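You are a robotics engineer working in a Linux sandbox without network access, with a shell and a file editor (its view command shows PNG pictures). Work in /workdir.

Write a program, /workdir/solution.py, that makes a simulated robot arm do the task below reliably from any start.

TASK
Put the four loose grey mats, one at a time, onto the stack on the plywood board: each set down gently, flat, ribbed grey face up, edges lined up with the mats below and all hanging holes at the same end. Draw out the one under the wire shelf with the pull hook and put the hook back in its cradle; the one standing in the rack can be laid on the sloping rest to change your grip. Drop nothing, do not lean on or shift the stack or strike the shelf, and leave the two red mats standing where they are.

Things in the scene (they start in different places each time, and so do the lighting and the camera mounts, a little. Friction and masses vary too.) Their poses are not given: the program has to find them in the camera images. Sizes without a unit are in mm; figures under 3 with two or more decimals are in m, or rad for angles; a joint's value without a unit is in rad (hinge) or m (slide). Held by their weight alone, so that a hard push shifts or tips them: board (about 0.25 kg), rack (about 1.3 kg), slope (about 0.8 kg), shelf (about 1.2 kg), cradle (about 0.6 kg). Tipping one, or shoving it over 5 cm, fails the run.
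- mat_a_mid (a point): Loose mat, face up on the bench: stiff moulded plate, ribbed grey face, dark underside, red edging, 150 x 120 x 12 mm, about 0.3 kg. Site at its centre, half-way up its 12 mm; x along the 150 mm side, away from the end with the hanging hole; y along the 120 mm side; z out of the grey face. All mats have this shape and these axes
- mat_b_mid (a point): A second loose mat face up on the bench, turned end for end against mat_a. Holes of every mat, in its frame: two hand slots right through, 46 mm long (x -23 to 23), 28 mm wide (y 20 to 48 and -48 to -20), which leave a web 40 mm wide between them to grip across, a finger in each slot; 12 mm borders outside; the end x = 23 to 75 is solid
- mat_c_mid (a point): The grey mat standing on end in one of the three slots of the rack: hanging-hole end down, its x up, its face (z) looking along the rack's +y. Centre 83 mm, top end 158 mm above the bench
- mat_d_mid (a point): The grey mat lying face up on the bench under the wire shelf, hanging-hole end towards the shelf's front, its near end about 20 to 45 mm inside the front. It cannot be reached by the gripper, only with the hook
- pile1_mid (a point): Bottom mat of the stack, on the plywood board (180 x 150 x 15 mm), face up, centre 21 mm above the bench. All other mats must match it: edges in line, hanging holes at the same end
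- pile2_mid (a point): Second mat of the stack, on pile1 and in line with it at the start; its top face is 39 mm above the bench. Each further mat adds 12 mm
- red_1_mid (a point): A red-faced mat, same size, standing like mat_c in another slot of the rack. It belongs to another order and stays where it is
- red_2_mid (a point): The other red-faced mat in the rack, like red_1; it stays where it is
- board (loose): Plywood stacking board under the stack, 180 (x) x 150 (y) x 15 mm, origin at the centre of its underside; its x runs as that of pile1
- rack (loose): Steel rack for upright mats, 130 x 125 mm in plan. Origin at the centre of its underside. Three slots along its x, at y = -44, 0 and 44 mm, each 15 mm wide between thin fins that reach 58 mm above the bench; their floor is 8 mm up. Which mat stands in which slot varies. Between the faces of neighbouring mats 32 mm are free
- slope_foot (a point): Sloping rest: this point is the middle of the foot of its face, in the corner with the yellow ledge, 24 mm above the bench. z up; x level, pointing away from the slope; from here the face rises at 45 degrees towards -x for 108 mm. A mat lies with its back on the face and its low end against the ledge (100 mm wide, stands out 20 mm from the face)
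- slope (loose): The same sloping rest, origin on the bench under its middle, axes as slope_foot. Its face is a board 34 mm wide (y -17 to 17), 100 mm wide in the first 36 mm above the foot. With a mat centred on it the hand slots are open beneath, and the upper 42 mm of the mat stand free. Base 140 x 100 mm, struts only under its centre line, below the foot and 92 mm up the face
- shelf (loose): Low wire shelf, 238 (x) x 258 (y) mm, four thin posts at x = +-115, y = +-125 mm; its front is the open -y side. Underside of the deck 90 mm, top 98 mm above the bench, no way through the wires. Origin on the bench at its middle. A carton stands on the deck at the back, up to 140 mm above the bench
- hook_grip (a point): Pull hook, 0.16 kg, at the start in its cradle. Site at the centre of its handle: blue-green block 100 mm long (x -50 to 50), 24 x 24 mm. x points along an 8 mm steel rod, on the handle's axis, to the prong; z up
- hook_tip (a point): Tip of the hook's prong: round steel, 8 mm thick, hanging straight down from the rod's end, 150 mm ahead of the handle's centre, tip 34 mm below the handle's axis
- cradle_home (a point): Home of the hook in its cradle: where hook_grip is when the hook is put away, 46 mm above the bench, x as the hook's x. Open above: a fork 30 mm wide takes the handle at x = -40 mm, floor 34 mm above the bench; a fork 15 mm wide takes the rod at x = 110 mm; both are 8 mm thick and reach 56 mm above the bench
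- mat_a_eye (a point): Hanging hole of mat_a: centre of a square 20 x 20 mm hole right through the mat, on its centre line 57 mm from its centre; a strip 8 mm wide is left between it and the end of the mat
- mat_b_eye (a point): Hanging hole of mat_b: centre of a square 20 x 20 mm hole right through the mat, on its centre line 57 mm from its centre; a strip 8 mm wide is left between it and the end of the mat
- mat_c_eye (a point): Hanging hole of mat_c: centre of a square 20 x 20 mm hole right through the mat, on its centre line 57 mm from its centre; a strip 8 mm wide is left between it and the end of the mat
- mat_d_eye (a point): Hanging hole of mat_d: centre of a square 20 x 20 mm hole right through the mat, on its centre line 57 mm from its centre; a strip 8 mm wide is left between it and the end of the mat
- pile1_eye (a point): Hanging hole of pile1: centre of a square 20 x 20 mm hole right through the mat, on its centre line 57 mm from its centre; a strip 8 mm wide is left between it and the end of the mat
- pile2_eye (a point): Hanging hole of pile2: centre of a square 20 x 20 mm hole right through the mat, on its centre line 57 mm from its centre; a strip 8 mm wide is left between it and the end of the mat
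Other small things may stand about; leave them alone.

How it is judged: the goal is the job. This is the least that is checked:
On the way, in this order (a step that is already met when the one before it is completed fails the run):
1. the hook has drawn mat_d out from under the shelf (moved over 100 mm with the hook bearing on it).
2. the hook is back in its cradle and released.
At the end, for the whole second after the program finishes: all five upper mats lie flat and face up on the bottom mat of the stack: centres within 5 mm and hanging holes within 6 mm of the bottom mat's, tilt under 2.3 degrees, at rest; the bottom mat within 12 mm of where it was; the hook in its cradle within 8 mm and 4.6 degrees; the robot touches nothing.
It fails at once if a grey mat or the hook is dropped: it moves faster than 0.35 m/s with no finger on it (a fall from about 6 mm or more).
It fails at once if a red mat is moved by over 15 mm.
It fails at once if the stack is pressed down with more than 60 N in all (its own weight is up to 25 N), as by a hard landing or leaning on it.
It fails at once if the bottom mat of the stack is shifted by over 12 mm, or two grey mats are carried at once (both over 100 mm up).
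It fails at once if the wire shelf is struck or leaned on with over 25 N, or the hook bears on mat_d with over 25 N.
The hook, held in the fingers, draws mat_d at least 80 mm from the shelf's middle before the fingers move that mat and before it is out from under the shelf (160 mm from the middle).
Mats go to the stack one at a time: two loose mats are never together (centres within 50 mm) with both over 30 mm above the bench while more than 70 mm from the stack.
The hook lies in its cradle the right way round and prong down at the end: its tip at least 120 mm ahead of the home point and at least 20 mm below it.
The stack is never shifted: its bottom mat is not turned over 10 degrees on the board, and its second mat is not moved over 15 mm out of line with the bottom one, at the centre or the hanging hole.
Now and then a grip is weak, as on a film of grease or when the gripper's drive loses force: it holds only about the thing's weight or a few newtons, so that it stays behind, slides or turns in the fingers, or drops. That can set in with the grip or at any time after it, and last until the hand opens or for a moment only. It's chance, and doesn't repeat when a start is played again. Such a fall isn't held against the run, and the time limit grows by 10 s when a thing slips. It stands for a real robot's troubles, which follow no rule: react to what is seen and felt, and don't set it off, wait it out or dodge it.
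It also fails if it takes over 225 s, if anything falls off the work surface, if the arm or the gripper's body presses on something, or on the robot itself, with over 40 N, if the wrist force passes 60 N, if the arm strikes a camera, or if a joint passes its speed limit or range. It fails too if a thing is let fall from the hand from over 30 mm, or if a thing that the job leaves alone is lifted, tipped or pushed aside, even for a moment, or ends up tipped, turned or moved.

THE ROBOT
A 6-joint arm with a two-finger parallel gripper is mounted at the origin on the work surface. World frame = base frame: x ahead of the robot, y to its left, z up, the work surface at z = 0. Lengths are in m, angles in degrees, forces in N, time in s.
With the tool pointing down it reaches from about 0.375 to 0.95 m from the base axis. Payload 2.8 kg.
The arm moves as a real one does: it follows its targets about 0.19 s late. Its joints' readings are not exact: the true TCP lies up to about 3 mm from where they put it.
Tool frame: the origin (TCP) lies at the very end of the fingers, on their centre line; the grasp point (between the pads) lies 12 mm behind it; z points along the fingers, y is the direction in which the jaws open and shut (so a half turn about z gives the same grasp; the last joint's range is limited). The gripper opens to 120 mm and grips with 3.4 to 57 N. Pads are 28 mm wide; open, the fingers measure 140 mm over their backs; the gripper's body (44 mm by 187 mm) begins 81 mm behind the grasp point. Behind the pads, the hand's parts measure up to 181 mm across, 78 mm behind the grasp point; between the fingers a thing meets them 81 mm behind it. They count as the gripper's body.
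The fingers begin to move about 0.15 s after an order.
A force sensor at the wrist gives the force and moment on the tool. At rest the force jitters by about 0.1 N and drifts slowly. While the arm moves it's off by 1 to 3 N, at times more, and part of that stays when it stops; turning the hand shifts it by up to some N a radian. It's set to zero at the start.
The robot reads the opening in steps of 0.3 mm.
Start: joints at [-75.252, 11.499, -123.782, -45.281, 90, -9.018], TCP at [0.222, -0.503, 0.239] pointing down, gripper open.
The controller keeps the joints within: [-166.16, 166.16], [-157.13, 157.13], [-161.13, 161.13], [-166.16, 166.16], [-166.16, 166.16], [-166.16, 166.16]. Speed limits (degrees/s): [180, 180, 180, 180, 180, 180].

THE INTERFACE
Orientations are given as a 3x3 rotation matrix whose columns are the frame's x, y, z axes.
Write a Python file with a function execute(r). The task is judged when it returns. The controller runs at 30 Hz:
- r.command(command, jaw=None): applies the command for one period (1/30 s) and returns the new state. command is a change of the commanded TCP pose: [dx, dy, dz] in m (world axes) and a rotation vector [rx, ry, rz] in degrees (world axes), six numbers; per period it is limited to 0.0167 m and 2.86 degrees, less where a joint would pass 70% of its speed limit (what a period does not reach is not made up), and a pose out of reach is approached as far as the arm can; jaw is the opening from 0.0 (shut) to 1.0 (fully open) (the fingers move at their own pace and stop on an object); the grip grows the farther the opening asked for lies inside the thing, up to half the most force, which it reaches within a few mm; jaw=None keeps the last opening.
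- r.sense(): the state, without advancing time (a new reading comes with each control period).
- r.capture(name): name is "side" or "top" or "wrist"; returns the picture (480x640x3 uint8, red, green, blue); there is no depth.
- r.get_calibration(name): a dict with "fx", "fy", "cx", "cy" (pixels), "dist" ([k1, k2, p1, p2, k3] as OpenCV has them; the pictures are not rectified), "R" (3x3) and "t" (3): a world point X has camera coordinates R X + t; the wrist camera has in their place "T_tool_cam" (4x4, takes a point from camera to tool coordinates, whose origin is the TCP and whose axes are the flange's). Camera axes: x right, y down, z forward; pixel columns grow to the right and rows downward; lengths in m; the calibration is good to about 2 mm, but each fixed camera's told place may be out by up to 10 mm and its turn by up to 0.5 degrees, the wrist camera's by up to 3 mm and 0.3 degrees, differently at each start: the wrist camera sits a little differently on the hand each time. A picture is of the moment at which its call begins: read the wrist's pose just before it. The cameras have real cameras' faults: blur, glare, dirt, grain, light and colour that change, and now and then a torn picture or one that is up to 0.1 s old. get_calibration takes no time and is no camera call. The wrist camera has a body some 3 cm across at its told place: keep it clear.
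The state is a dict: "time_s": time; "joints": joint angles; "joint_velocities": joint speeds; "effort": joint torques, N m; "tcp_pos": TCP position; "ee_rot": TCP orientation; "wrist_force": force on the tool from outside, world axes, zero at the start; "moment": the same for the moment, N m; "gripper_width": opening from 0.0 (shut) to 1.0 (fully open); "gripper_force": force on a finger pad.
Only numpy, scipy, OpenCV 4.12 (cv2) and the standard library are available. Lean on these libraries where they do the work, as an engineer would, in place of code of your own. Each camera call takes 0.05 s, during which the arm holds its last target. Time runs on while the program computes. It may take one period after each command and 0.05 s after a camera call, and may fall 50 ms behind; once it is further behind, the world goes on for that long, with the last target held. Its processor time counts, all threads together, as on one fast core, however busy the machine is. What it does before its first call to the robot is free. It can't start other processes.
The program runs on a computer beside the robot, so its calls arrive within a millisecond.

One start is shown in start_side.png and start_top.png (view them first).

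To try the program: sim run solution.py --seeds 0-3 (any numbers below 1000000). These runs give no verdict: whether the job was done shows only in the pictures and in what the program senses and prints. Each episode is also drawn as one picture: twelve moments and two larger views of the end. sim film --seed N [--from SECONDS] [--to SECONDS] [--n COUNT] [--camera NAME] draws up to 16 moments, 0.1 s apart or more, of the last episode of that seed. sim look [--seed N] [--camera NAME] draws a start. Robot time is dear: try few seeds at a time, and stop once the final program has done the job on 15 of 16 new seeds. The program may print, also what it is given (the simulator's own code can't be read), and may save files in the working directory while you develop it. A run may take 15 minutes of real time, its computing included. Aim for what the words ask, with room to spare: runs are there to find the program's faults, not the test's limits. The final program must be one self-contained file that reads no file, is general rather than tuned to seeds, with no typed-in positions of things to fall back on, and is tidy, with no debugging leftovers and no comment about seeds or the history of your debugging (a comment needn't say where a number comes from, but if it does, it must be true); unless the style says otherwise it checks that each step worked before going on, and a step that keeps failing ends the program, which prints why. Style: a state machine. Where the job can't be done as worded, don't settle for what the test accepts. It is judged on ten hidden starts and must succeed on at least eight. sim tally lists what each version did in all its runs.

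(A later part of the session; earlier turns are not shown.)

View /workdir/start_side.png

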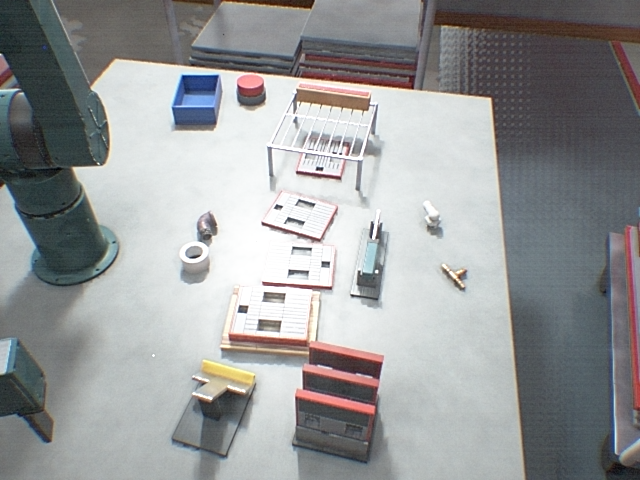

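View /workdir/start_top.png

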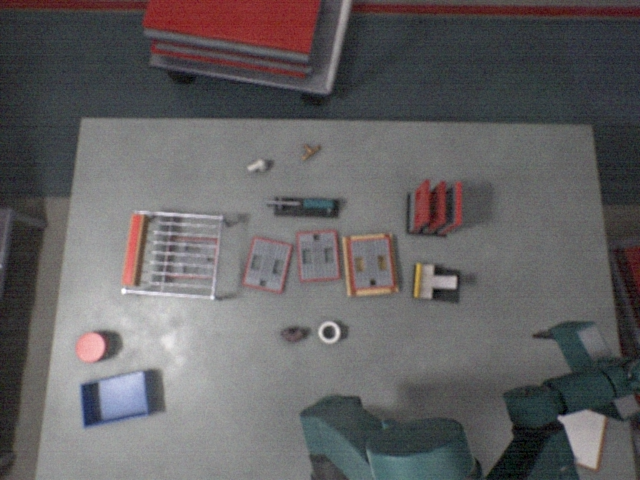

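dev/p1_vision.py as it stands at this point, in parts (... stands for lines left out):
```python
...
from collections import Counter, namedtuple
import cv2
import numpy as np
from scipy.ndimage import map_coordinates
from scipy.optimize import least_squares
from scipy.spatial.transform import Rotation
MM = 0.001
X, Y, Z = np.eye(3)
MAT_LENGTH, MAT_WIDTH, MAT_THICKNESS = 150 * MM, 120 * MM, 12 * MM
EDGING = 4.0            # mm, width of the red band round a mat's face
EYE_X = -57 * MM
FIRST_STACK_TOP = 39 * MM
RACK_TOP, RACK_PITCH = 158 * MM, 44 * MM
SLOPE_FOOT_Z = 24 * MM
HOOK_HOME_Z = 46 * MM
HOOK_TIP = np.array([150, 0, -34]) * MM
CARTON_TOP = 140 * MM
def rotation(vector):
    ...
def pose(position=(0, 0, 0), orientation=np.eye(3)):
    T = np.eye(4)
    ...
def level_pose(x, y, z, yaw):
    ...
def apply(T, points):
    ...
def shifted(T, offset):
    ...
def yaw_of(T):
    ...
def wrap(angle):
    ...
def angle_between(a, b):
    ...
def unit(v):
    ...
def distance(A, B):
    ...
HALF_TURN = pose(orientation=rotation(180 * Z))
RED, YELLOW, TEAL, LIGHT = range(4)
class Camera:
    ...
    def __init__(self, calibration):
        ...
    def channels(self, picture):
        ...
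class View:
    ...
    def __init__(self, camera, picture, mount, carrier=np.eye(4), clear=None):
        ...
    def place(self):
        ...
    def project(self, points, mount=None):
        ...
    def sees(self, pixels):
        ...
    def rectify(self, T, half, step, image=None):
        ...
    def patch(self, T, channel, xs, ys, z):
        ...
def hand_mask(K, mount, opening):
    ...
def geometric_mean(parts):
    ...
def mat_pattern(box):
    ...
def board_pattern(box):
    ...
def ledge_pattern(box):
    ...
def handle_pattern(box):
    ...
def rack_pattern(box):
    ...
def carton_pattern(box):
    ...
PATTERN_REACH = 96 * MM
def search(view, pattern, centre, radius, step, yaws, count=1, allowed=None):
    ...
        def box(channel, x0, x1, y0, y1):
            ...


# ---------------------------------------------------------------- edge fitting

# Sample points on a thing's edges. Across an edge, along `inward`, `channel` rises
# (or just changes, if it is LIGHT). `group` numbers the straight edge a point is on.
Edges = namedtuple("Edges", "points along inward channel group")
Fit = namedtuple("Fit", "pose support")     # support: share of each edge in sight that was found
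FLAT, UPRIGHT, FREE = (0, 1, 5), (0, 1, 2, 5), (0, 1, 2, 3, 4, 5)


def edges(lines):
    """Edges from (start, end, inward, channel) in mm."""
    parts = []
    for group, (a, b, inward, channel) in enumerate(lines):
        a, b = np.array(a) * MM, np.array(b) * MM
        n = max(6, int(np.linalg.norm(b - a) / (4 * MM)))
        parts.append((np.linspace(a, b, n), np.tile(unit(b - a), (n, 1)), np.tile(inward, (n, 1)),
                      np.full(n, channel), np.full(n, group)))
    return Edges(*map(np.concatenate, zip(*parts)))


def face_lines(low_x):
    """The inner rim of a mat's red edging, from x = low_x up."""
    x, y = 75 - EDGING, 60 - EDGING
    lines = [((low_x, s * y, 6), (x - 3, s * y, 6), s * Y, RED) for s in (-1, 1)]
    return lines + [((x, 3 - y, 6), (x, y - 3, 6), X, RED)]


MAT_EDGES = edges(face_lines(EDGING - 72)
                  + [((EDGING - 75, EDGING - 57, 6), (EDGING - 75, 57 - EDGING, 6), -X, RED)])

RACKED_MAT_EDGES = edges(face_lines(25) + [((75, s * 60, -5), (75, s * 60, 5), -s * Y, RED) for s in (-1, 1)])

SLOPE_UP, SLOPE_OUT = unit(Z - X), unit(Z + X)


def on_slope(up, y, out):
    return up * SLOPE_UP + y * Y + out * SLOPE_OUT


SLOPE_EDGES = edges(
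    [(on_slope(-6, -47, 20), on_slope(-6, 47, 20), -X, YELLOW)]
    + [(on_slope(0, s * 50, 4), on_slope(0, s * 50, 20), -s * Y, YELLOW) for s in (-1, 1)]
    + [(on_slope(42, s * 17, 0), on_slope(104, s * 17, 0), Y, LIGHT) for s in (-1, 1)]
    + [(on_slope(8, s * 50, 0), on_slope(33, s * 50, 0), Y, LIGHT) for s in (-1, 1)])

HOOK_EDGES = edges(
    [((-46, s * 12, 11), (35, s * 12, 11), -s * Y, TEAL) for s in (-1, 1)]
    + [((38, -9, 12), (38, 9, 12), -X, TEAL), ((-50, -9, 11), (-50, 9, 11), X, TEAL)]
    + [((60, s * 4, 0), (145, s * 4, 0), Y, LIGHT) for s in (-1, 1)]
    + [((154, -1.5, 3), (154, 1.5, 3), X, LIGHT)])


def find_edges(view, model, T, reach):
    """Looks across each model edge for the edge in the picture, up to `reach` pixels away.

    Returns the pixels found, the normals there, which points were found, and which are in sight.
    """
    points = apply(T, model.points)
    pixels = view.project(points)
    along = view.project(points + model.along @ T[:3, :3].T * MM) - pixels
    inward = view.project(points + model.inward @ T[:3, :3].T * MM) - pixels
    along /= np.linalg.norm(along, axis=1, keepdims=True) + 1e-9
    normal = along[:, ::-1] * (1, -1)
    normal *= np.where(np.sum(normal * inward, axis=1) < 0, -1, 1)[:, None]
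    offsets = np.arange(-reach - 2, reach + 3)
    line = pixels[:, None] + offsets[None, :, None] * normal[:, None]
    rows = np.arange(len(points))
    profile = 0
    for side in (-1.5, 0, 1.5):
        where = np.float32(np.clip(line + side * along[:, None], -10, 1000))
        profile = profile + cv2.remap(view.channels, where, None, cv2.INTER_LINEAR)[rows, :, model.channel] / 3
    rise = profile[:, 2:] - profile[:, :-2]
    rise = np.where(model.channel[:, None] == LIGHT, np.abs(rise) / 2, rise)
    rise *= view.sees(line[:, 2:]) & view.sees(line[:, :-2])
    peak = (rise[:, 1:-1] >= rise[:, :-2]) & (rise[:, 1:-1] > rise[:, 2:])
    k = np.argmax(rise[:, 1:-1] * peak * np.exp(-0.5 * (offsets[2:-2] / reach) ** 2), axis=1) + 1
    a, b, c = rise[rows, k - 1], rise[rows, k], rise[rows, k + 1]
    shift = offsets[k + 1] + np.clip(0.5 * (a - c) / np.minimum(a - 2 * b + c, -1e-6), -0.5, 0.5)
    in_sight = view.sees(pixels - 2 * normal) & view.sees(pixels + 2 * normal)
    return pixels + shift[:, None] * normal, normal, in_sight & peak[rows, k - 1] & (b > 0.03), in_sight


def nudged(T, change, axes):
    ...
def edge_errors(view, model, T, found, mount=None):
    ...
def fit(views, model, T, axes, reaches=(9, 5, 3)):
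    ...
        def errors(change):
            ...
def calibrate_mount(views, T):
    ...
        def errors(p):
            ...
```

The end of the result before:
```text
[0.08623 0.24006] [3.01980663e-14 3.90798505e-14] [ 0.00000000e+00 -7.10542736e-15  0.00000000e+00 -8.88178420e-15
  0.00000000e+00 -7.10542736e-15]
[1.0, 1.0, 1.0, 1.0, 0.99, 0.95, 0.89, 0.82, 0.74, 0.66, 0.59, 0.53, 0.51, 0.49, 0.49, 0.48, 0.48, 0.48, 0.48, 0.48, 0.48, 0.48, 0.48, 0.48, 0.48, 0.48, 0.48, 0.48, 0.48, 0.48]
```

```bash
cd /workdir/dev; python3 - <<'E'
s=open('p1_vision.py').read()
s=s.replace('''RACKED_MAT_EDGES = edges(face_lines(25) + [((75, s * 60, -5), (75, s * 60, 5), -s * Y, RED) for s in (-1, 1)])
''','''MAT_END_EDGES = edges([((75, -56, s * 6), (75, 56, s * 6), -s * Z, RED) for s in (-1, 1)]
                      + [((75, s * 60, -4), (75, s * 60, 4), -s * Y, RED) for s in (-1, 1)])
''')
a=s.index('def face_lines');b=s.index('MAT_END_EDGES')
s=s[:a]+'''RIM_X, RIM_Y = 75 - EDGING, 60 - EDGING
MAT_EDGES = edges([((3 - RIM_X, s * RIM_Y, 6), (RIM_X - 3, s * RIM_Y, 6), s * Y, RED) for s in (-1, 1)]
                  + [((s * RIM_X, 3 - RIM_Y, 6), (s * RIM_X, RIM_Y - 3, 6), s * X, RED) for s in (-1, 1)])

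'''+s[b:]
a=s.index('HOOK_EDGES');b=s.index('def find_edges')
s=s[:a]+'''HANDLE_EDGES = edges([((-46, s * 12, 11), (35, s * 12, 11), -s * Y, TEAL) for s in (-1, 1)]
                     + [((38, -9, 12), (38, 9, 12), -X, TEAL), ((-50, -9, 11), (-50, 9, 11), X, TEAL)])


'''+s[b:]
s=s.replace('''Fit = namedtuple("Fit", "pose support")     # support: share of each edge in sight that was found
''','''Fit = namedtuple("Fit", "pose support")     # support: the share found of each edge, NaN if out of sight
''')
s+='''

def rim_found(result, share=0.5, sides=3):
    """Whether a fit of MAT_EDGES rests on enough of the rim."""
    return np.sum(result.support >= share) >= sides and not np.any(result.support < share / 3)


def rib_contrast(view, T):
    """How much darker the ribs are than the face on the +x end of a mat (the hole's end has none)."""
    ribs = np.array([-45, -34, -23, 23, 34, 45])
    on, left, right = (view.patch(T, LIGHT, range(51, 66, 2), ribs + dy, 6) for dy in (0, -4.5, 4.5))
    contrast = 1 - on / np.maximum(np.minimum(left, right), 0.02)
    contrast = contrast[np.isfinite(contrast)]
    return np.median(contrast) if contrast.size >= 8 else np.nan


def right_way_round(view, T):
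    """T or its half turn, whichever has x pointing away from the hole; None if no ribs show."""
    ahead, behind = rib_contrast(view, T), rib_contrast(view, T @ HALF_TURN)
    if not abs(ahead - behind) > 0.05:
        return None
    return T if ahead > behind else T @ HALF_TURN


def rim_candidates(view):
    """Poses, at any tilt, of mats that would explain the four-sided patches enclosed by red."""
    red = cv2.dilate(np.uint8(view.colours[..., RED] > 0.1), np.ones((2, 2)))
    contours, tree = cv2.findContours(red, cv2.RETR_CCOMP, cv2.CHAIN_APPROX_SIMPLE)
    rim = np.array([(RIM_X, RIM_Y, 0), (RIM_X, -RIM_Y, 0), (-RIM_X, -RIM_Y, 0), (-RIM_X, RIM_Y, 0)]) * MM
    for contour, links in zip(contours, tree[0] if contours else ()):
        hull = cv2.convexHull(contour, clockwise=False)
        if links[3] < 0 or cv2.contourArea(hull) < 2500 or len(hull) < 4:
            continue
        corners = cv2.approxPolyN(hull, 4).reshape(-1, 2).astype(float)
        for first in range(2 if len(corners) == 4 else 0):
            _, turns, moves, errors = cv2.solvePnPGeneric(
                rim, np.roll(corners, first, axis=0), view.K, None, flags=cv2.SOLVEPNP_IPPE)
            for turn, move, error in zip(turns, moves, errors):
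                T = view.place @ pose(move.ravel(), cv2.Rodrigues(turn)[0])
                if T[:3, 2] @ (view.place[:3, 3] - T[:3, 3]) < 0:
                    T = T @ pose(orientation=rotation(180 * X))
                if error[0] < 4:
                    yield T @ pose(-MAT_THICKNESS / 2 * Z)
'''
open('p1_vision.py','w').write(s)
E
cat > p2_arm.py <<'E'


# ---------------------------------------------------------------- the arm

PERIOD = 1 / 30
FULL_OPENING = 120 * MM
WRIST_OFFSET, WRIST_TO_TCP = 0.0862, 0.2401
LAST_JOINT_LIMIT = 160
BUMP_FORCE = 22         # N
DOWN = rotation(180 * X)


class Failure(Exception):
    """The job cannot go on."""


class Slipped(Exception):
    """The thing in the fingers is gone."""


class Bumped(Exception):
    """The hand met something in a move that should have been free."""


def first_and_last_joint(T):
    wrist = T[:3, 3] - WRIST_TO_TCP * T[:3, 2]
    first = np.arctan2(wrist[1], wrist[0]) - np.arcsin(min(1, WRIST_OFFSET / np.hypot(*wrist[:2])))
    axis = np.array([np.sin(first), -np.cos(first), 0])
    return np.degrees([first, np.arctan2(axis @ T[:3, 0], axis @ T[:3, 1])])


def last_joint(T):
    return first_and_last_joint(T)[1]


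def lean_and_yaw(T):
    """Splits a tool orientation into a lean from the vertical (rotation vector) and a yaw."""
    axis = np.cross(-Z, T[:3, 2])
    lean = axis / (np.linalg.norm(axis) + 1e-12) * angle_between(-Z, T[:3, 2])
    return lean, yaw_of(rotation(-lean) @ T[:3, :3])


def tool_pose(position, yaw, lean=(0, 0, 0)):
    return pose(position, rotation(lean) @ rotation(yaw * Z) @ DOWN)


def easier_turn(T):
    """T or its half turn, whichever keeps the last joint nearer to the middle of its range."""
    return min((T, T @ HALF_TURN), key=lambda A: abs(last_joint(A)))


class Arm:
    """Smooth moves, guarded moves, the gripper and the wrist camera."""

    def __init__(self, robot):
        self.robot = robot
        calibration = robot.get_calibration("wrist")
        self.camera, self.mount = Camera(calibration), np.array(calibration["T_tool_cam"])
        self.state = robot.sense()
        self.height_error = 0.0     # true TCP height less the reading
        self.goal = self.pose
        self.jaw = FULL_OPENING
        self.held_width = None

    @property
    def pose(self):
        return pose(self.state["tcp_pos"] + self.height_error * Z, self.state["ee_rot"])

    @property
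    def force(self):
        return np.array(self.state["wrist_force"])

    @property
    def opening(self):
        return self.state["gripper_width"] * FULL_OPENING

    @property
    def time(self):
        return self.state["time_s"]

    def step(self, goal=None):
        goal = self.goal if goal is None else goal
        turn = Rotation.from_matrix(goal[:3, :3] @ self.goal[:3, :3].T).as_rotvec(degrees=True)
        self.state = self.robot.command(np.r_[goal[:3, 3] - self.goal[:3, 3], turn],
                                        jaw=self.jaw / FULL_OPENING)
        self.goal = goal
        if self.held_width and self.opening < self.held_width - 5 * MM:
            self.held_width = None
            raise Slipped

    def wait(self, seconds):
        """Holds still; returns the mean wrist force."""
        forces = []
        for _ in range(round(seconds / PERIOD)):
            self.step()
            forces.append(self.force)
        return np.mean(forces, axis=0)

    def move(self, target, speed=0.4, pivot=(0, 0, 0), limit=BUMP_FORCE):
        """Takes `pivot` (tool frame) along a straight line, turning the way the last joint can."""
        (lean0, yaw0), (lean1, yaw1) = lean_and_yaw(self.goal), lean_and_yaw(target)
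        first, last = first_and_last_joint(target) - first_and_last_joint(self.goal)
        turn = first - last + wrap(yaw1 - yaw0 - first + last)
        start, end = apply(self.goal, pivot), apply(target, pivot)
        length = max(np.linalg.norm(end - start), np.linalg.norm(target[:3, 3] - self.goal[:3, 3]))
        angle = np.hypot(turn, np.linalg.norm(lean1 - lean0))
        cruise = max(length / speed, angle / 78, abs(last) / 110)
        ramp = np.clip(max(np.sqrt(length / 1.2), np.sqrt(angle / 300)), 0.1, 0.35)
        pace = np.convolve(np.ones(int(max(cruise, ramp) / PERIOD) + 1), np.hanning(int(ramp / PERIOD) + 4)[1:-1])
        before = self.force
        for u in np.cumsum(pace) / pace.sum():
            T = tool_pose(start + u * (end - start), yaw0 + u * turn, lean0 + u * (lean1 - lean0))
            self.step(T @ pose(-np.asarray(pivot)))
            if np.linalg.norm(self.force - before) > limit:
                self.give_way()
                raise Bumped

    def move_by(self, offset, speed=0.4, limit=BUMP_FORCE):
        self.move(shifted(self.goal, offset), speed, limit=limit)

    def rise_to(self, height, speed=0.3):
        if self.goal[2, 3] < height:
            self.move_by((height - self.goal[2, 3]) * Z, speed)

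    def give_way(self):
        """Takes the goal back to where the arm is."""
        here = self.pose
        while np.linalg.norm(gap := here[:3, 3] - self.goal[:3, 3]) > 1e-6:
            self.step(shifted(self.goal, gap * min(1, 10 * MM / np.linalg.norm(gap))))

    def settle(self, tolerance=1.5 * MM):
        """Waits for the arm to reach its goal; takes up an offset that stays."""
        self.wait(0.2)
        for _ in range(2):
            for _ in range(30):
                error = np.linalg.norm(self.pose[:3, 3] - self.goal[:3, 3])
                if error < tolerance and np.abs(self.state["joint_velocities"]).max() < 2:
                    return
                self.step()
            if error < 2.5 * MM:
                return
            target, self.goal = self.goal, self.pose
            self.move(target)

    def touch(self, direction, reach, force=3.0, speed=0.012):
        """Creeps along a direction until something resists; True if it did within reach."""
        before, start = self.wait(0.1), self.goal
        steps = int(reach / speed / PERIOD) + 1
        pushes = [0.0]
        for i in range(1, steps + 9):
            self.step(shifted(start, direction * reach * min(1, i / steps)))
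            pushes.append((before - self.force) @ direction)
            if min(pushes[-2:]) > force or pushes[-1] > 2 * force:
                self.step(shifted(self.goal, direction * ((self.pose - self.goal)[:3, 3] @ direction)))
                return True
        return False

    def close_on(self, width):
        """Closes the fingers gently; True if they hold something of that width."""
        self.jaw = self.opening
        while self.jaw > max(width - 12 * MM, 0):
            self.jaw = max(self.jaw - 2 * MM, 0)
            self.step()
        self.wait(0.35)
        if abs(self.opening - width) < 3 * MM:
            self.held_width = self.opening
        return self.held_width is not None

    def open_to(self, opening):
        self.held_width = None
        while self.jaw < opening:
            self.jaw = min(self.jaw + 3 * MM, opening)
            self.step()
        self.jaw = opening
        for _ in range(20):
            if abs(self.opening - opening) < 2 * MM:
                break
            self.step()

    def camera_over(self, point, height, yaw):
        """The upright tool pose that puts the wrist camera straight above a point."""
        T = tool_pose((point[0], point[1], height), yaw)
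        return shifted(T, -(T[:3, :3] @ self.mount[:3, 3]) * (1, 1, 0))

    def look(self):
        self.settle()
        self.state = self.robot.sense()
        carrier, clear = self.pose, hand_mask(self.camera.K, self.mount, self.opening)
        return View(self.camera, self.robot.capture("wrist"), self.mount, carrier, clear)
E
cat > p3_job.py <<'E'


# ---------------------------------------------------------------- the job

WEB, HANDLE = 40 * MM, 24 * MM
SLOT_OPENING, HANDLE_OPENING, END_OPENING = 58 * MM, 50 * MM, 34 * MM
LOOK_HEIGHT = 90 * MM           # of the TCP over a mat's face
TRAVEL_HEIGHT = 125 * MM        # clears everything but the rack and the carton
HIGH = 230 * MM                 # clears those too
IN_LINE = 2.0 * MM              # a mat further out of line is set down again
MAX_VISITS = 5
TIME_LIMIT = 225

# The tool in the frame of the thing it grips.
WEB_GRIP = pose(-4.5 * MM * Z, DOWN)
END_GRIP = pose((75 - 27) * MM * X, np.column_stack([Y, -Z, -X]))
HOOK_GRIP = pose(24 * MM * X, rotation(-20 * Y) @ DOWN) @ pose(12 * MM * Z)
RACKED = np.column_stack([Z, X, Y])                     # a mat's axes in the rack's frame
ON_SLOPE = np.column_stack([SLOPE_UP, -Y, SLOPE_OUT])   # and in the slope's


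def levelled(T):
    return level_pose(*T[:3, 3], yaw_of(T))


def tilt_of(T):
    return angle_between(T[:3, 2], Z)


def misalignment(A, B):
    """The largest horizontal distance between the corners of two mats."""
    corners = np.array([(x, y, 0) for x in (-75, 75) for y in (-60, 60)]) * MM
    return np.linalg.norm((apply(A, corners) - apply(B, corners))[:, :2], axis=1).max()


def clearance(point, mat):
    """Horizontal distance from a point to a level mat."""
    local = apply(np.linalg.inv(mat), point)[:2]
    return np.linalg.norm(np.maximum(np.abs(local) - (MAT_LENGTH / 2, MAT_WIDTH / 2), 0))


def in_reach(T):
    return 0.375 < np.hypot(*T[:2, 3]) < 0.95 and T[0, 3] > 0.3


def turned_towards(T, axis, point):
    """T or its half turn, whichever has the given axis pointing more towards a point."""
    return T if T[:2, axis] @ (point - T[:3, 3])[:2] > 0 else T @ HALF_TURN


class Job:
    """The state machine. A state is a method that returns the next state, or None at the end."""

    def __init__(self, robot):
        self.robot, self.arm = robot, Arm(robot)
        self.visits = Counter()
        self.stacked = 0
        self.bench_mats = []        # loose mats still waiting on the bench
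        self.mat = None             # the mat being worked on, where last seen
        self.mat_in_hand = None     # its pose in the tool's frame
        self.way_out = np.zeros(3)  # how far it must slide before it is clear of the shelf
        self.resets = 0             # how often it was set down again on the stack
        self.drawn = self.rack_done = self.bench_touched = False
        self.hook_home = None
        self.recovery = None        # the state that deals with a slip or a bump just now

    def run(self):
        state = self.survey
        while state:
            name = state.__name__
            print(f"{self.arm.time:6.1f} s  {name}")
            self.visits[name] += 1
            if self.visits[name] > MAX_VISITS:
                raise Failure(f"step '{name}' keeps failing")
            try:
                state = state()
            except (Slipped, Bumped) as trouble:
                print(f"          {type(trouble).__name__.lower()}")
                if self.recovery is None:
                    raise Failure(f"the hand met something in step '{name}'") from None
                state = self.recovery

    def stack_pose(self, above=0):
        """The pose of the stack's top mat, or of the one so many above it."""
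        return shifted(self.stack, (self.stacked + above) * MAT_THICKNESS * Z)

    def travel(self, target, height=TRAVEL_HEIGHT):
        """Moves the empty hand to a target without crossing the bench below a height."""
        arm = self.arm
        if distance(arm.goal, target) > 0.03:
            arm.rise_to(height - 25 * MM)
            arm.move(shifted(target, max(0, height - 25 * MM - target[2, 3]) * Z))
        if not np.allclose(arm.goal, target, atol=1e-4):
            arm.move(target)

    # ------------------------------------------------------------ getting to know the bench

    def survey(self):
        """Finds everything roughly in the top camera."""
        c = self.robot.get_calibration("top")
        picture = np.median([self.robot.capture("top") for _ in range(3)], axis=0).astype(np.uint8)
        view = View(Camera(c), picture, np.linalg.inv(pose(c["t"], c["R"])))
        taken = []

        def find(pattern, height, room, count=1):
            found = search(view, pattern, (0.55, 0, height), 0.68, 4 * MM, range(0, 180, 6), count,
                           lambda T: in_reach(T) and all(distance(T, B) > d for B, d in taken))
            taken.extend((T, room) for T in found)
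            return found

        found = [find(board_pattern, FIRST_STACK_TOP, 0.1), find(rack_pattern, RACK_TOP, 0.13),
                 find(carton_pattern, CARTON_TOP, 0.24), find(handle_pattern, HOOK_HOME_Z + HANDLE / 2, 0.06),
                 find(ledge_pattern, 35 * MM, 0.08), find(mat_pattern, MAT_THICKNESS, 0.1, count=2)]
        if [len(f) for f in found] != [1, 1, 1, 1, 1, 2]:
            return self.survey
        (self.stack,), (self.rack,), (carton,), (self.hook,), (self.ledge,), mats = found
        self.stack = shifted(self.stack, -MAT_THICKNESS / 2 * Z)
        self.bench_mats = [shifted(T, -MAT_THICKNESS / 2 * Z) for T in mats]
        self.shelf = turned_towards(carton, 1, 2 * carton[:3, 3] - self.stack[:3, 3]) @ pose((0, -0.105, -CARTON_TOP))
        spot = (mats[0][:3, 3] + mats[1][:3, 3]) / 2
        aside = (spot - self.hook[:3, 3]) @ self.hook[:3, 1]
        self.free_spot = (spot + np.sign(aside) * max(0, 0.17 - abs(aside)) * self.hook[:3, 1]) * (1, 1, 0)
        return self.calibrate

    def calibrate(self):
        """Measures the stack and the wrist camera's mount from views all round the stack."""
        arm, views = self.arm, []
        facing = lean_and_yaw(easier_turn(self.stack @ WEB_GRIP))[1]
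        for turn, height in ((-80, 0.21), (0, 0.15), (80, 0.14)):
            arm.move(tool_pose((*self.stack[:2, 3], height), facing + turn))
            if not views:
                arm.wait(0.6)
            views.append(arm.look())
        rough = self.find_level_mat(views[0], self.stack, 0.04)
        if rough is None:
            return self.calibrate
        mount, stack = calibrate_mount(views, rough)
        if np.linalg.norm(mount[:3, 3] - arm.mount[:3, 3]) > 10 * MM:
            return self.calibrate
        for view in views:
            view.mount = mount
        if not all(rim_found(fit([view], MAT_EDGES, stack, FLAT, (3,))) for view in views):
            return self.calibrate
        arm.mount, self.stack = mount, stack
        return self.measure_bench_mats

    def measure_bench_mats(self):
        arm = self.arm
        yaw = lean_and_yaw(easier_turn(self.bench_mats[0] @ WEB_GRIP))[1]
        arm.jaw = FULL_OPENING
        self.travel(shifted(arm.camera_over(self.free_spot, 0.19, yaw), rotation(yaw * Z) @ X * 0.02))
        view = arm.look()
        mats = [self.find_level_mat(view, T, 0.04) for T in self.bench_mats]
        if any(T is None for T in mats):
            return self.measure_bench_mats
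        self.bench_mats = mats
        return self.choose

    def find_level_mat(self, view, guess, radius, yaws=None, share=0.5):
        """A level, face-up mat near a guess and at its height, or None."""
        face = guess[:3, 3] + MAT_THICKNESS / 2 * Z
        yaws = yaw_of(guess) + np.arange(-15, 16, 3) if yaws is None else yaws
        for rough in search(view, mat_pattern, face, radius, 2 * MM, yaws, count=2):
            rough = shifted(rough, -MAT_THICKNESS / 2 * Z)
            result = fit([view], MAT_EDGES, rough, UPRIGHT)
            if rim_found(result, share) and abs(result.pose[2, 3] - guess[2, 3]) < 8 * MM:
                T = right_way_round(view, result.pose)
                if T is not None:
                    return level_pose(*T[:2, 3], guess[2, 3], yaw_of(T))
        return None

    def choose(self):
        """Picks the next piece of work."""
        self.visits.clear()
        self.resets, self.recovery = 0, None
        if self.bench_mats:
            # A mat that needs a change of grip waits until the other has made room.
            self.bench_mats.sort(key=lambda T: (not self.plan_grip(T)[1], distance(T, self.stack)))
            self.mat = self.bench_mats.pop(0)
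            return self.grip_mat
        if not self.drawn:
            return self.measure_shelf_mat
        if not self.rack_done:
            return self.measure_slope
        return self.finish

    # ------------------------------------------------------------ a mat by its hand slots

    def plan_grip(self, mat):
        """The grip for a mat, and whether the last joint can take it to the stack in that grip."""
        def cost(grip):
            here, there = last_joint(mat @ grip), last_joint(self.stack_pose(1) @ grip)
            return abs(here) > LAST_JOINT_LIMIT, abs(there) > LAST_JOINT_LIMIT, abs(here) + abs(here - there)

        grip = min((WEB_GRIP, WEB_GRIP @ HALF_TURN), key=cost)
        return grip, not any(cost(grip)[:2])

    def measure_mat(self, guess):
        """Looks at a mat square on and returns its pose, or None if it is not where guessed."""
        arm = self.arm
        arm.jaw = SLOT_OPENING
        self.travel(guess @ self.plan_grip(guess)[0] @ pose(-(LOOK_HEIGHT + MAT_THICKNESS) * Z))
        for _ in range(2):
            view = arm.look()
            result = fit([view], MAT_EDGES, guess, FREE, (14, 7, 3))
            if rim_found(result, sides=4):
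                if tilt_of(result.pose) < 1.5:
                    result = fit([view], MAT_EDGES, levelled(result.pose), UPRIGHT, (3,))
                return right_way_round(view, result.pose)
        return None

    def grip_mat(self):
        """Puts a finger into each slot and closes on the web."""
        arm = self.arm
        self.recovery = self.find_lost_mat
        mat = self.measure_mat(self.mat)
        if mat is None:
            return self.find_lost_mat
        on_bench = tilt_of(mat) < 1.5 and mat[2, 3] < MAT_THICKNESS
        self.mat = level_pose(*mat[:2, 3], MAT_THICKNESS / 2, yaw_of(mat)) if on_bench else mat
        target = self.mat @ self.plan_grip(self.mat)[0]
        arm.move(target @ pose(-17 * MM * Z))
        arm.settle(2 * MM)
        arm.move(target @ pose(-(4 * MM if on_bench else 0) * Z), speed=0.04, limit=8)
        if on_bench:
            arm.settle()
            if not arm.touch(-Z, 11 * MM) or abs(arm.pose[2, 3]) > 5 * MM:
                return self.find_lost_mat
            if not self.bench_touched:
                self.note_bench_height()
            arm.move_by(1.3 * MM * Z)
        if not arm.close_on(WEB):
            return self.find_lost_mat
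        self.mat_in_hand = np.linalg.inv(arm.pose) @ self.mat
        return self.lift_mat

    def note_bench_height(self):
        """The fingertips are on the bench: the camera's calibration gives the height error back to the arm."""
        arm = self.arm
        error = -arm.pose[2, 3]
        arm.height_error += error
        arm.goal = shifted(arm.goal, error * Z)
        arm.mount = pose(error * Z) @ arm.mount
        self.bench_touched = True

    def check_mat_in_hand(self):
        """Measures the held mat in the tool's frame; raises Slipped if it is not in the fingers."""
        for _ in range(2):
            view = self.arm.look()
            result = fit([view], MAT_EDGES, view.carrier @ self.mat_in_hand, FREE, (24, 10, 5, 3))
            if rim_found(result):
                self.mat_in_hand = np.linalg.inv(view.carrier) @ result.pose
                if abs(self.mat_in_hand[2, 3]) < 10 * MM and angle_between(self.mat_in_hand[:3, 2], -Z) < 20:
                    return
        raise Slipped

    def carry(self, mat, speed=0.25):
        self.arm.move(mat @ np.linalg.inv(self.mat_in_hand), speed)

    def lift_mat(self):
        """Lifts the mat clear, and brings it level to where there is room to turn it."""
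        arm, mat = self.arm, self.mat
        height = self.stack_pose(1)[2, 3] + 12 * MM
        direct = self.plan_grip(mat)[1]
        if self.way_out.any():
            arm.move_by(5 * MM * Z, speed=0.05)
            arm.move_by(self.way_out, speed=0.1)
            self.way_out = np.zeros(3)
        arm.move_by(16 * MM * Z, speed=0.08)
        self.check_mat_in_hand()
        mat = arm.goal @ self.mat_in_hand
        if tilt_of(mat) > 10:
            height = max(height, mat[2, 3] + 30 * MM)
            arm.move_by((height - mat[2, 3]) * Z, speed=0.15)
            spot = mat[:3, 3]
            if distance(mat, self.rack) < 0.25:
                spot = spot + 35 * MM * unit((mat - self.rack)[:3, 3] * (1, 1, 0))
            self.carry(level_pose(*spot[:2], height, yaw_of(self.stack) if direct else yaw_of(mat)))
        elif abs(wrap(yaw_of(mat) - yaw_of(self.stack))) > 25 or not direct:
            if direct or self.bench_mats or distance(mat, self.free_spot_pose) > 0.12:
                arm.move_by(max(0, height - mat[2, 3]) * Z, speed=0.15)
            z = (arm.goal @ self.mat_in_hand)[2, 3]
            self.carry(level_pose(*self.free_spot[:2], z, yaw_of(mat)))
            if direct:
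                self.carry(level_pose(*self.free_spot[:2], z, yaw_of(self.stack)))
        else:
            arm.move_by(max(0, height - mat[2, 3]) * Z, speed=0.15)
        return self.stack_mat if direct else self.turn_mat

    @property
    def free_spot_pose(self):
        return pose(self.free_spot)

    def set_down(self, mat):
        """Lowers the held mat to a pose until it is borne, and lets go. False if it met nothing there."""
        arm = self.arm
        self.carry(shifted(mat, 4 * MM * Z), speed=0.05)
        arm.settle(0.7 * MM)
        if not arm.touch(-Z, 9 * MM, force=2.5, speed=0.008):
            return False
        self.mat = arm.pose @ self.mat_in_hand
        arm.open_to(SLOT_OPENING - 4 * MM)
        arm.move_by(20 * MM * Z, speed=0.1)
        return True

    def turn_mat(self):
        """Lays the mat down crosswise, so that it can be gripped the other way round."""
        arm = self.arm
        mat = arm.goal @ self.mat_in_hand
        above = pose((*self.free_spot[:2], mat[2, 3]), levelled(mat)[:3, :3])
        joint = last_joint(above @ np.linalg.inv(self.mat_in_hand))
        turned = level_pose(*above[:3, 3], yaw_of(mat) + joint - np.copysign(60, joint))
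        self.carry(above)
        self.carry(turned)
        self.check_mat_in_hand()
        if not self.set_down(level_pose(*self.free_spot[:2], MAT_THICKNESS / 2, yaw_of(turned))):
            return self.find_lost_mat
        return self.grip_mat

    def stack_mat(self):
        """Brings the mat over the stack, lines it up and sets it down."""
        arm, target = self.arm, self.stack_pose(1)
        height = max((arm.goal @ self.mat_in_hand)[2, 3], target[2, 3] + 12 * MM)
        self.carry(level_pose(*target[:2, 3], height, yaw_of(target)))
        if height > target[2, 3] + 20 * MM:
            self.carry(shifted(target, 12 * MM * Z), speed=0.15)
        self.check_mat_in_hand()
        if not self.set_down(target):
            return self.find_lost_mat
        return self.check_stack

    def check_stack(self):
        """Looks at the mat just set down; has it set down again if it is out of line."""
        target = self.stack_pose(1)
        mat = self.measure_mat(self.mat)
        if mat is None:
            return self.find_lost_mat
        error = misalignment(mat, target)
        print(f"          out of line by {error / MM:.1f} mm, height {(mat - target)[2, 3] / MM:+.1f} mm")
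        lies_flat = tilt_of(mat) < 1.5 and abs((mat - target)[2, 3]) < 5 * MM
        if lies_flat and error < IN_LINE * (1 + self.resets / 2):
            self.stacked += 1
            return self.choose
        self.mat = mat
        self.resets += 1
        return self.grip_mat

    def let_go(self, opening):
        """After a slip or a bump: opens the fingers and backs the hand away along them."""
        arm = self.arm
        arm.held_width = None
        arm.wait(0.3)
        arm.open_to(opening)
        arm.move(arm.goal @ pose(-40 * MM * Z), speed=0.12)

    def find_lost_mat(self):
        """Looks from above for a mat that slipped or is not where it was thought to be."""
        arm = self.arm
        self.recovery = None
        last = arm.pose
        self.let_go(SLOT_OPENING - 4 * MM)
        arm.rise_to(HIGH)
        arm.jaw = FULL_OPENING
        for place in (last, self.mat, self.stack, self.free_spot_pose):
            bearing = np.degrees(np.arctan2(place[1, 3], place[0, 3]))
            arm.move(tool_pose((*place[:2, 3], 0.27), bearing))
            mat = self.stray_mat(arm.look())
            if mat is not None:
                self.mat = mat
                return self.grip_mat
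        raise Failure("the mat is nowhere to be seen face up")

    def stray_mat(self, view):
        """A face-up mat in the view that is none of those whose place is known."""
        known = self.bench_mats + [self.stack_pose()]
        below = view.carrier[:2, 3]
        level = [shifted(T, -MAT_THICKNESS / 2 * Z) for z in (MAT_THICKNESS, self.stack_pose(1)[2, 3])
                 for T in search(view, mat_pattern, (*below, z), 0.2, 3 * MM, range(0, 180, 5), count=3)]
        best, best_support = None, 0
        for rough in list(rim_candidates(view)) + level:
            result = fit([view], MAT_EDGES, rough, FREE)
            T = right_way_round(view, result.pose) if rim_found(result) else None
            if T is None or tilt_of(T) > 55 or not 0 < T[2, 3] < 0.13:
                continue
            if any(misalignment(T, B) < 0.02 and abs((T - B)[2, 3]) < 6 * MM for B in known):
                continue
            if not self.drawn and distance(T, self.shelf) < 0.1:
                continue
            if np.nansum(result.support) > best_support:
                best, best_support = T, np.nansum(result.support)
        return best

    # ------------------------------------------------------------ the mat under the shelf

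    def measure_shelf_mat(self):
        """Finds the mat through the shelf's wires, from two sides so that no wire hides an edge."""
        arm = self.arm
        inward = yaw_of(self.shelf) + 90
        guess = level_pose(*apply(self.shelf, -20 * MM * Y)[:2], MAT_THICKNESS / 2, inward)
        arm.jaw = FULL_OPENING
        views = []
        for side in (-1, 1):
            self.travel(arm.camera_over(apply(guess, (0.01, side * 0.02, 0)), 0.19, inward), 0.19)
            views.append(arm.look())
        for view in views:
            for rough in search(view, mat_pattern, guess[:3, 3] + MAT_THICKNESS / 2 * Z, 0.06, 2 * MM,
                                inward + np.arange(-18, 19, 3)):
                result = fit(views, MAT_EDGES, shifted(rough, -MAT_THICKNESS / 2 * Z), UPRIGHT, (6, 4, 3))
                if rim_found(result, 0.3) and result.support[2] > 0.3:
                    self.mat = self.shelf_mat = level_pose(*result.pose[:2, 3], guess[2, 3], yaw_of(result.pose))
                    return self.grip_hook
        return self.measure_shelf_mat

    def measure_hook(self, guess):
        """Looks straight down on the handle; returns the hook's pose, or None."""
        arm = self.arm
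        arm.jaw = FULL_OPENING
        hook = guess
        for attempt in range(3):
            self.travel(arm.camera_over(apply(hook, 60 * MM * X), 0.15, yaw_of(hook)), 0.17)
            view = arm.look()
            rough = search(view, handle_pattern, (*hook[:2, 3], HOOK_HOME_Z + HANDLE / 2), 0.04, 1.5 * MM,
                           yaw_of(hook) + np.arange(-15, 16, 3))
            if not rough:
                continue
            result = fit([view], HANDLE_EDGES, rough[0] @ pose((6 * MM, 0, -HANDLE / 2)), FLAT)
            hook = result.pose
            rod = view.patch(hook, LIGHT, range(60, 100, 2), np.arange(-8, 9), 0).mean(axis=1)
            if np.ptp(rod) < 0.1:
                hook = hook @ HALF_TURN
            elif np.all(result.support[:3] > 0.5) and abs(apply(np.linalg.inv(hook), view.place[:3, 3])[1]) < 15 * MM:
                return hook
        return None

    def grip_hook(self):
        """Takes the hook by its handle, the hand leaning back so that the camera sees the prong."""
        arm = self.arm
        self.recovery = None
        hook = self.measure_hook(turned_towards(self.hook, 0, self.shelf[:3, 3]))
        if hook is None:
            return self.grip_hook
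        self.hook = hook
        self.hook_home = hook if self.hook_home is None else self.hook_home
        arm.jaw = HANDLE_OPENING
        self.recovery = self.find_lost_hook
        arm.move(shifted(hook @ HOOK_GRIP, 40 * MM * Z))
        arm.settle()
        arm.move(hook @ HOOK_GRIP, speed=0.1, limit=10)
        arm.settle()
        if not arm.close_on(HANDLE):
            return self.find_lost_hook
        self.hook_in_hand = np.linalg.inv(HOOK_GRIP)
        arm.move_by(36 * MM * Z, speed=0.1)
        self.check_hook_in_hand()
        return self.draw_mat

    def check_hook_in_hand(self):
        self.arm.look()

    def carry_hook(self, hook, speed=0.25, limit=BUMP_FORCE):
        self.arm.move(hook @ np.linalg.inv(self.hook_in_hand), speed, limit=limit)

    def draw_mat(self):
        """Lowers the prong into the hanging hole and pulls the mat out along its length."""
        arm, mat = self.arm, self.mat
        eye, along = apply(mat, EYE_X * X), mat[:3, 0]
        engaged = level_pose(*eye[:2], 3.5 * MM, yaw_of(mat)) @ pose(-HOOK_TIP)
        here = arm.goal @ self.hook_in_hand
        back = max(0.1, (engaged - here)[:3, 3] @ along)
        self.carry_hook(shifted(engaged, (here - engaged)[2, 3] * Z - back * along))
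        self.carry_hook(shifted(engaged, 18 * MM * Z - 0.09 * along))
        self.carry_hook(shifted(engaged, 18 * MM * Z), speed=0.15, limit=10)
        self.check_hook_in_hand()
        self.carry_hook(shifted(engaged, 12 * MM * Z))
        arm.settle(1 * MM)
        if arm.touch(-Z, 12 * MM, force=1.5, speed=0.015):
            print("          prong met", (arm.pose @ self.hook_in_hand @ pose(HOOK_TIP))[2, 3])
        pull = 0.218 - distance(mat, self.shelf_mat)
        while clearance(apply(engaged, (-pull - 50 * MM) * X), self.stack) < 22 * MM:
            pull -= 2 * MM
        arm.move_by(-pull * along, speed=0.09, limit=14)
        arm.wait(0.2)
        arm.move_by(5 * MM * along, speed=0.05)
        arm.move_by(25 * MM * Z, speed=0.08)
        self.check_hook_in_hand()
        self.mat = shifted(mat, -(pull - 6 * MM) * along)
        return self.return_hook

    def return_hook(self):
        """Lowers the hook into its cradle and lets go."""
        arm, home = self.arm, self.hook_home
        here = arm.goal @ self.hook_in_hand
        above = shifted(home, 36 * MM * Z)
        self.carry_hook(shifted(here, (above - here)[2, 3] * Z))
        self.carry_hook(above)
        self.check_hook_in_hand()
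        self.carry_hook(shifted(home, 4 * MM * Z), speed=0.05, limit=7)
        arm.settle()
        arm.touch(-Z, 8 * MM, force=2.0)
        arm.open_to(HANDLE_OPENING)
        arm.move_by(45 * MM * Z, speed=0.15)
        return self.check_cradle

    def check_cradle(self):
        hook = self.measure_hook(self.hook_home)
        print("          hook", distance(hook, self.hook_home) / MM, yaw_of(hook) - yaw_of(self.hook_home))
        self.drawn = True
        self.way_out = -self.shelf_mat[:3, 0] * max(0, 0.22 - distance(self.mat, self.shelf_mat))
        return self.grip_mat

    def find_lost_hook(self):
        raise Failure("hook lost")

    # ------------------------------------------------------------ the mat in the rack

    def measure_slope(self):
        arm = self.arm
        arm.jaw = FULL_OPENING
        yaw = lean_and_yaw(easier_turn(tool_pose(self.ledge[:3, 3], yaw_of(self.ledge) + 90)))[1]
        self.travel(arm.camera_over(self.ledge[:3, 3], 0.19, yaw), 0.2)
        view = arm.look()
        for rough in search(view, ledge_pattern, self.ledge[:3, 3], 0.04, 1.5 * MM,
                            yaw_of(self.ledge) + np.arange(-15, 16, 3)):
            foot = pose((-9 * MM, 0, SLOPE_FOOT_Z - rough[2, 3]))
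            result = max((fit([view], SLOPE_EDGES, T @ foot, FLAT) for T in (rough, rough @ HALF_TURN)),
                         key=lambda f: np.nansum(f.support))
            if result.support[0] > 0.6 and np.nansum(result.support) > 3:
                self.slope = result.pose
                return self.measure_rack
        return self.measure_slope

    def measure_rack(self):
        """Finds the three standing mats from above and tells the grey one by its face."""
        arm = self.arm
        yaw = lean_and_yaw(easier_turn(tool_pose(self.rack[:3, 3], yaw_of(self.rack))))[1]
        self.travel(arm.camera_over(self.rack[:3, 3], 0.26, yaw), HIGH)
        found = search(arm.look(), rack_pattern, self.rack[:3, 3], 0.04, 2 * MM,
                       yaw_of(self.rack) + np.arange(-14, 15, 2))
        if not found:
            return self.measure_rack
        rack = turned_towards(found[0], 1, self.stack[:3, 3])
        for rack in (rack, rack @ HALF_TURN):
            upright = arm.camera_over(rack[:3, 3], 0.26, yaw)
            swing = pose(rack[:3, 3], rotation(-27 * rack[:3, 0])) @ pose(-rack[:3, 3])
            arm.move(swing @ upright)
            view = arm.look()
            mats = [rack @ pose((0, slot * RACK_PITCH, -MAT_LENGTH / 2), RACKED) for slot in (-1, 0, 1)]
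            redness = [np.median(view.patch(T, RED, range(48, 62, 2), range(-42, 43, 3), 6)) for T in mats]
            grey, second, _ = np.argsort(redness)
            print("          red", redness)
            if redness[second] > 0.1 and redness[grey] < redness[second] / 2:
                self.rack, self.mat = rack, mats[grey]
                return self.grip_racked_mat
        return self.measure_rack

    def grip_racked_mat(self):
        """Grips the standing mat across its top end."""
        arm = self.arm
        self.recovery = None
        arm.jaw = END_OPENING + 30 * MM
        yaw = lean_and_yaw(easier_turn(self.mat @ END_GRIP))[1]
        arm.move(arm.camera_over(apply(self.mat, 0 * Y), 0.22, yaw))
        result = fit([arm.look()], MAT_END_EDGES, self.mat, (1, 2, 3), (12, 6, 3))
        print("          end", result.support, (result.pose - self.mat)[:3, 3] / MM)
        if not (np.all(result.support[:2] > 0.4) and np.nansum(result.support[2:]) > 0.5):
            return self.measure_rack
        self.mat = result.pose
        target = easier_turn(self.mat @ END_GRIP)
        arm.jaw = END_OPENING
        self.recovery = self.find_lost_mat
        arm.move(shifted(target, 37 * MM * Z))
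        arm.settle()
        arm.move(target, speed=0.08, limit=8)
        arm.settle()
        if not arm.close_on(MAT_THICKNESS):
            self.let_go(END_OPENING)
            return self.grip_racked_mat
        self.mat_in_hand = np.linalg.inv(target) @ self.mat
        return self.lay_on_slope

    def lay_on_slope(self):
        """Lifts the mat out of its slot, tips it back and lets it down on the sloping rest."""
        arm, slope = self.arm, self.slope
        self.rack_done = True
        up, out = slope[:3, :3] @ SLOPE_UP, slope[:3, :3] @ SLOPE_OUT
        resting = slope @ pose(MAT_LENGTH / 2 * SLOPE_UP + MAT_THICKNESS / 2 * SLOPE_OUT, ON_SLOPE)
        low_end = apply(self.mat_in_hand, -MAT_LENGTH / 2 * X)
        arm.move_by(108 * MM * Z, speed=0.12, limit=14)
        arm.look()
        sideways = self.mat[:3, 1] * np.sign(self.mat[:3, 1] @ (slope - self.mat)[:3, 3])
        arm.move_by(135 * MM * sideways, speed=0.2)
        height = (arm.goal @ self.mat_in_hand)[2, 3]
        self.carry(pose((*slope[:2, 3], height), slope[:3, :3] @ np.column_stack([Z, -Y, X])))
        arm.move(shifted(resting, 22 * MM * Z) @ np.linalg.inv(self.mat_in_hand), 0.2, pivot=low_end)
        arm.look()
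        self.carry(shifted(resting, 4 * MM * out + 6 * MM * up), speed=0.05)
        arm.settle()
        a = arm.touch(-out, 9 * MM, force=2.0, speed=0.008)
        b = arm.touch(-up, 11 * MM, force=2.0, speed=0.008)
        print("          slope", a, b, (np.linalg.inv(resting) @ arm.pose @ self.mat_in_hand)[:3, 3] / MM)
        arm.open_to(END_OPENING)
        arm.move_by(45 * MM * up, speed=0.15)
        arm.rise_to(0.19)
        self.mat = resting
        return self.grip_mat

    def finish(self):
        self.arm.rise_to(HIGH)
        self.arm.settle()


def execute(r):
    cv2.setNumThreads(1)
    try:
        Job(r).run()
        print("done: four mats stacked, hook in its cradle")
    except Failure as failure:
        print(f"stopped: {failure}")
E
cat > hooks.py <<'E'


# ---- dev harness
import pickle, os, traceback, time as _t
_exec=execute
def execute(r):
    np.set_printoptions(precision=2,suppress=True,linewidth=200)
    shots=[];log=[];cur={'n':''};jobs=[]
    cal={n:r.get_calibration(n) for n in ['side','top','wrist']}
    class R:
        def __getattr__(s,k): return getattr(r,k)
        def command(s,c,jaw=None):
            if 'inject' in globals(): jaw=inject(jobs[0],cur,jaw)
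            st=r.command(c,jaw);a=jobs[0].arm
            log.append((cur['n'],st,a.goal,jaw));return st
        def capture(s,n):
            st=r.sense();im=r.capture(n);j=jobs[0]
            shots.append((n,cur['n'],st,im,{k:v for k,v in vars(j).items() if isinstance(v,np.ndarray)},j.arm.mount,j.arm.height_error));return im
    oi=Job.__init__
    def ini(s,rb): oi(s,rb);jobs.append(s)
    Job.__init__=ini
    op=print
    def pr(*a):
        if ' s  ' in str(a[0]): cur['n']=a[0].split()[-1];cur['t']=jobs[0].arm.time
        op(*a)
    globals()['print']=pr
    try: _exec(R())
    except Exception: op(traceback.format_exc())
    finally:
        key='%d'%int(abs(cal['top']['t'][0])*1e5)
        op('LOG',key,'mount',(jobs[0].arm.mount-cal['wrist']['T_tool_cam'])[:3,3]*1e3,'h',jobs[0].arm.height_error*1e3)
        pickle.dump((cal,log,shots),open('/workdir/dev/run_%s.pkl'%key,'wb'))
E
cat > mk.sh <<'E'
cd /workdir/dev; cat p1_vision.py p2_arm.py p3_job.py > ../solution.py; cat ../solution.py hooks.py > dbg.py
E
sh mk.sh; cd ..; time sim run dev/dbg.py --seeds 2
```

```text
seed 2: ran (126.13 s, 1.53 s of it while the program computed)
  peaks (forces smoothed over 0.04 s; joint_speed as a share of its limit): {'wrist_N': 25.23, 'joint_speed': 0.61}
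  printed:
       0.0 s  survey
       0.0 s  calibrate
       9.1 s  measure_bench_mats
      10.9 s  choose
      10.9 s  grip_mat
      15.5 s  lift_mat
      16.6 s  stack_mat
      20.9 s  check_stack
              out of line by 1.7 mm, height +0.3 mm
      22.0 s  choose
      22.0 s  grip_mat
      26.7 s  lift_mat
      27.9 s  turn_mat
      32.0 s  grip_mat
      38.7 s  lift_mat
      42.2 s  stack_mat
      46.2 s  check_stack
              out of line by 2.0 mm, height +0.6 mm
      47.3 s  grip_mat
      50.3 s  lift_mat
      51.3 s  stack_mat
      54.5 s  check_stack
              out of line by 1.7 mm, height +0.3 mm
      55.6 s  choose
      55.6 s  measure_shelf_mat
      58.6 s  grip_hook
      64.2 s  draw_mat
      72.8 s  return_hook
      77.3 s  check_cradle
              hook 1.7870787511485084 0.603802425075088
      78.7 s  grip_mat
      83.7 s  lift_mat
      88.0 s  stack_mat
      92.0 s  check_stack
              out of line by 1.7 mm, height +0.2 mm
      93.1 s  choose
      93.1 s  measure_slope
      94.6 s  measure_rack
              red [np.float32(0.009918337), np.float32(0.47224188), np.float32(0.44711888)]
      97.3 s  grip_racked_mat
              end [1. 1. 1. 1.] [-2.08 -0.85  0.  ]
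     101.3 s  lay_on_slope
              slope True True [ 1.54 -1.11 -2.34]
     110.4 s  grip_mat
     115.3 s  lift_mat
     118.0 s  stack_mat
     122.8 s  check_stack
              out of line by 1.5 mm, height +0.4 mm
     123.8 s  choose
     123.8 s  finish
    done: four mats stacked, hook in its cradle
    LOG 12386 mount [ 3.91 -1.12  0.24] h 0.4261190084184543
seed 2 drawn, picture: /workdir/pics/film_25_2.png
1 run

real	2m14.891s
user	0m0.030s
sys	0m0.005s
```

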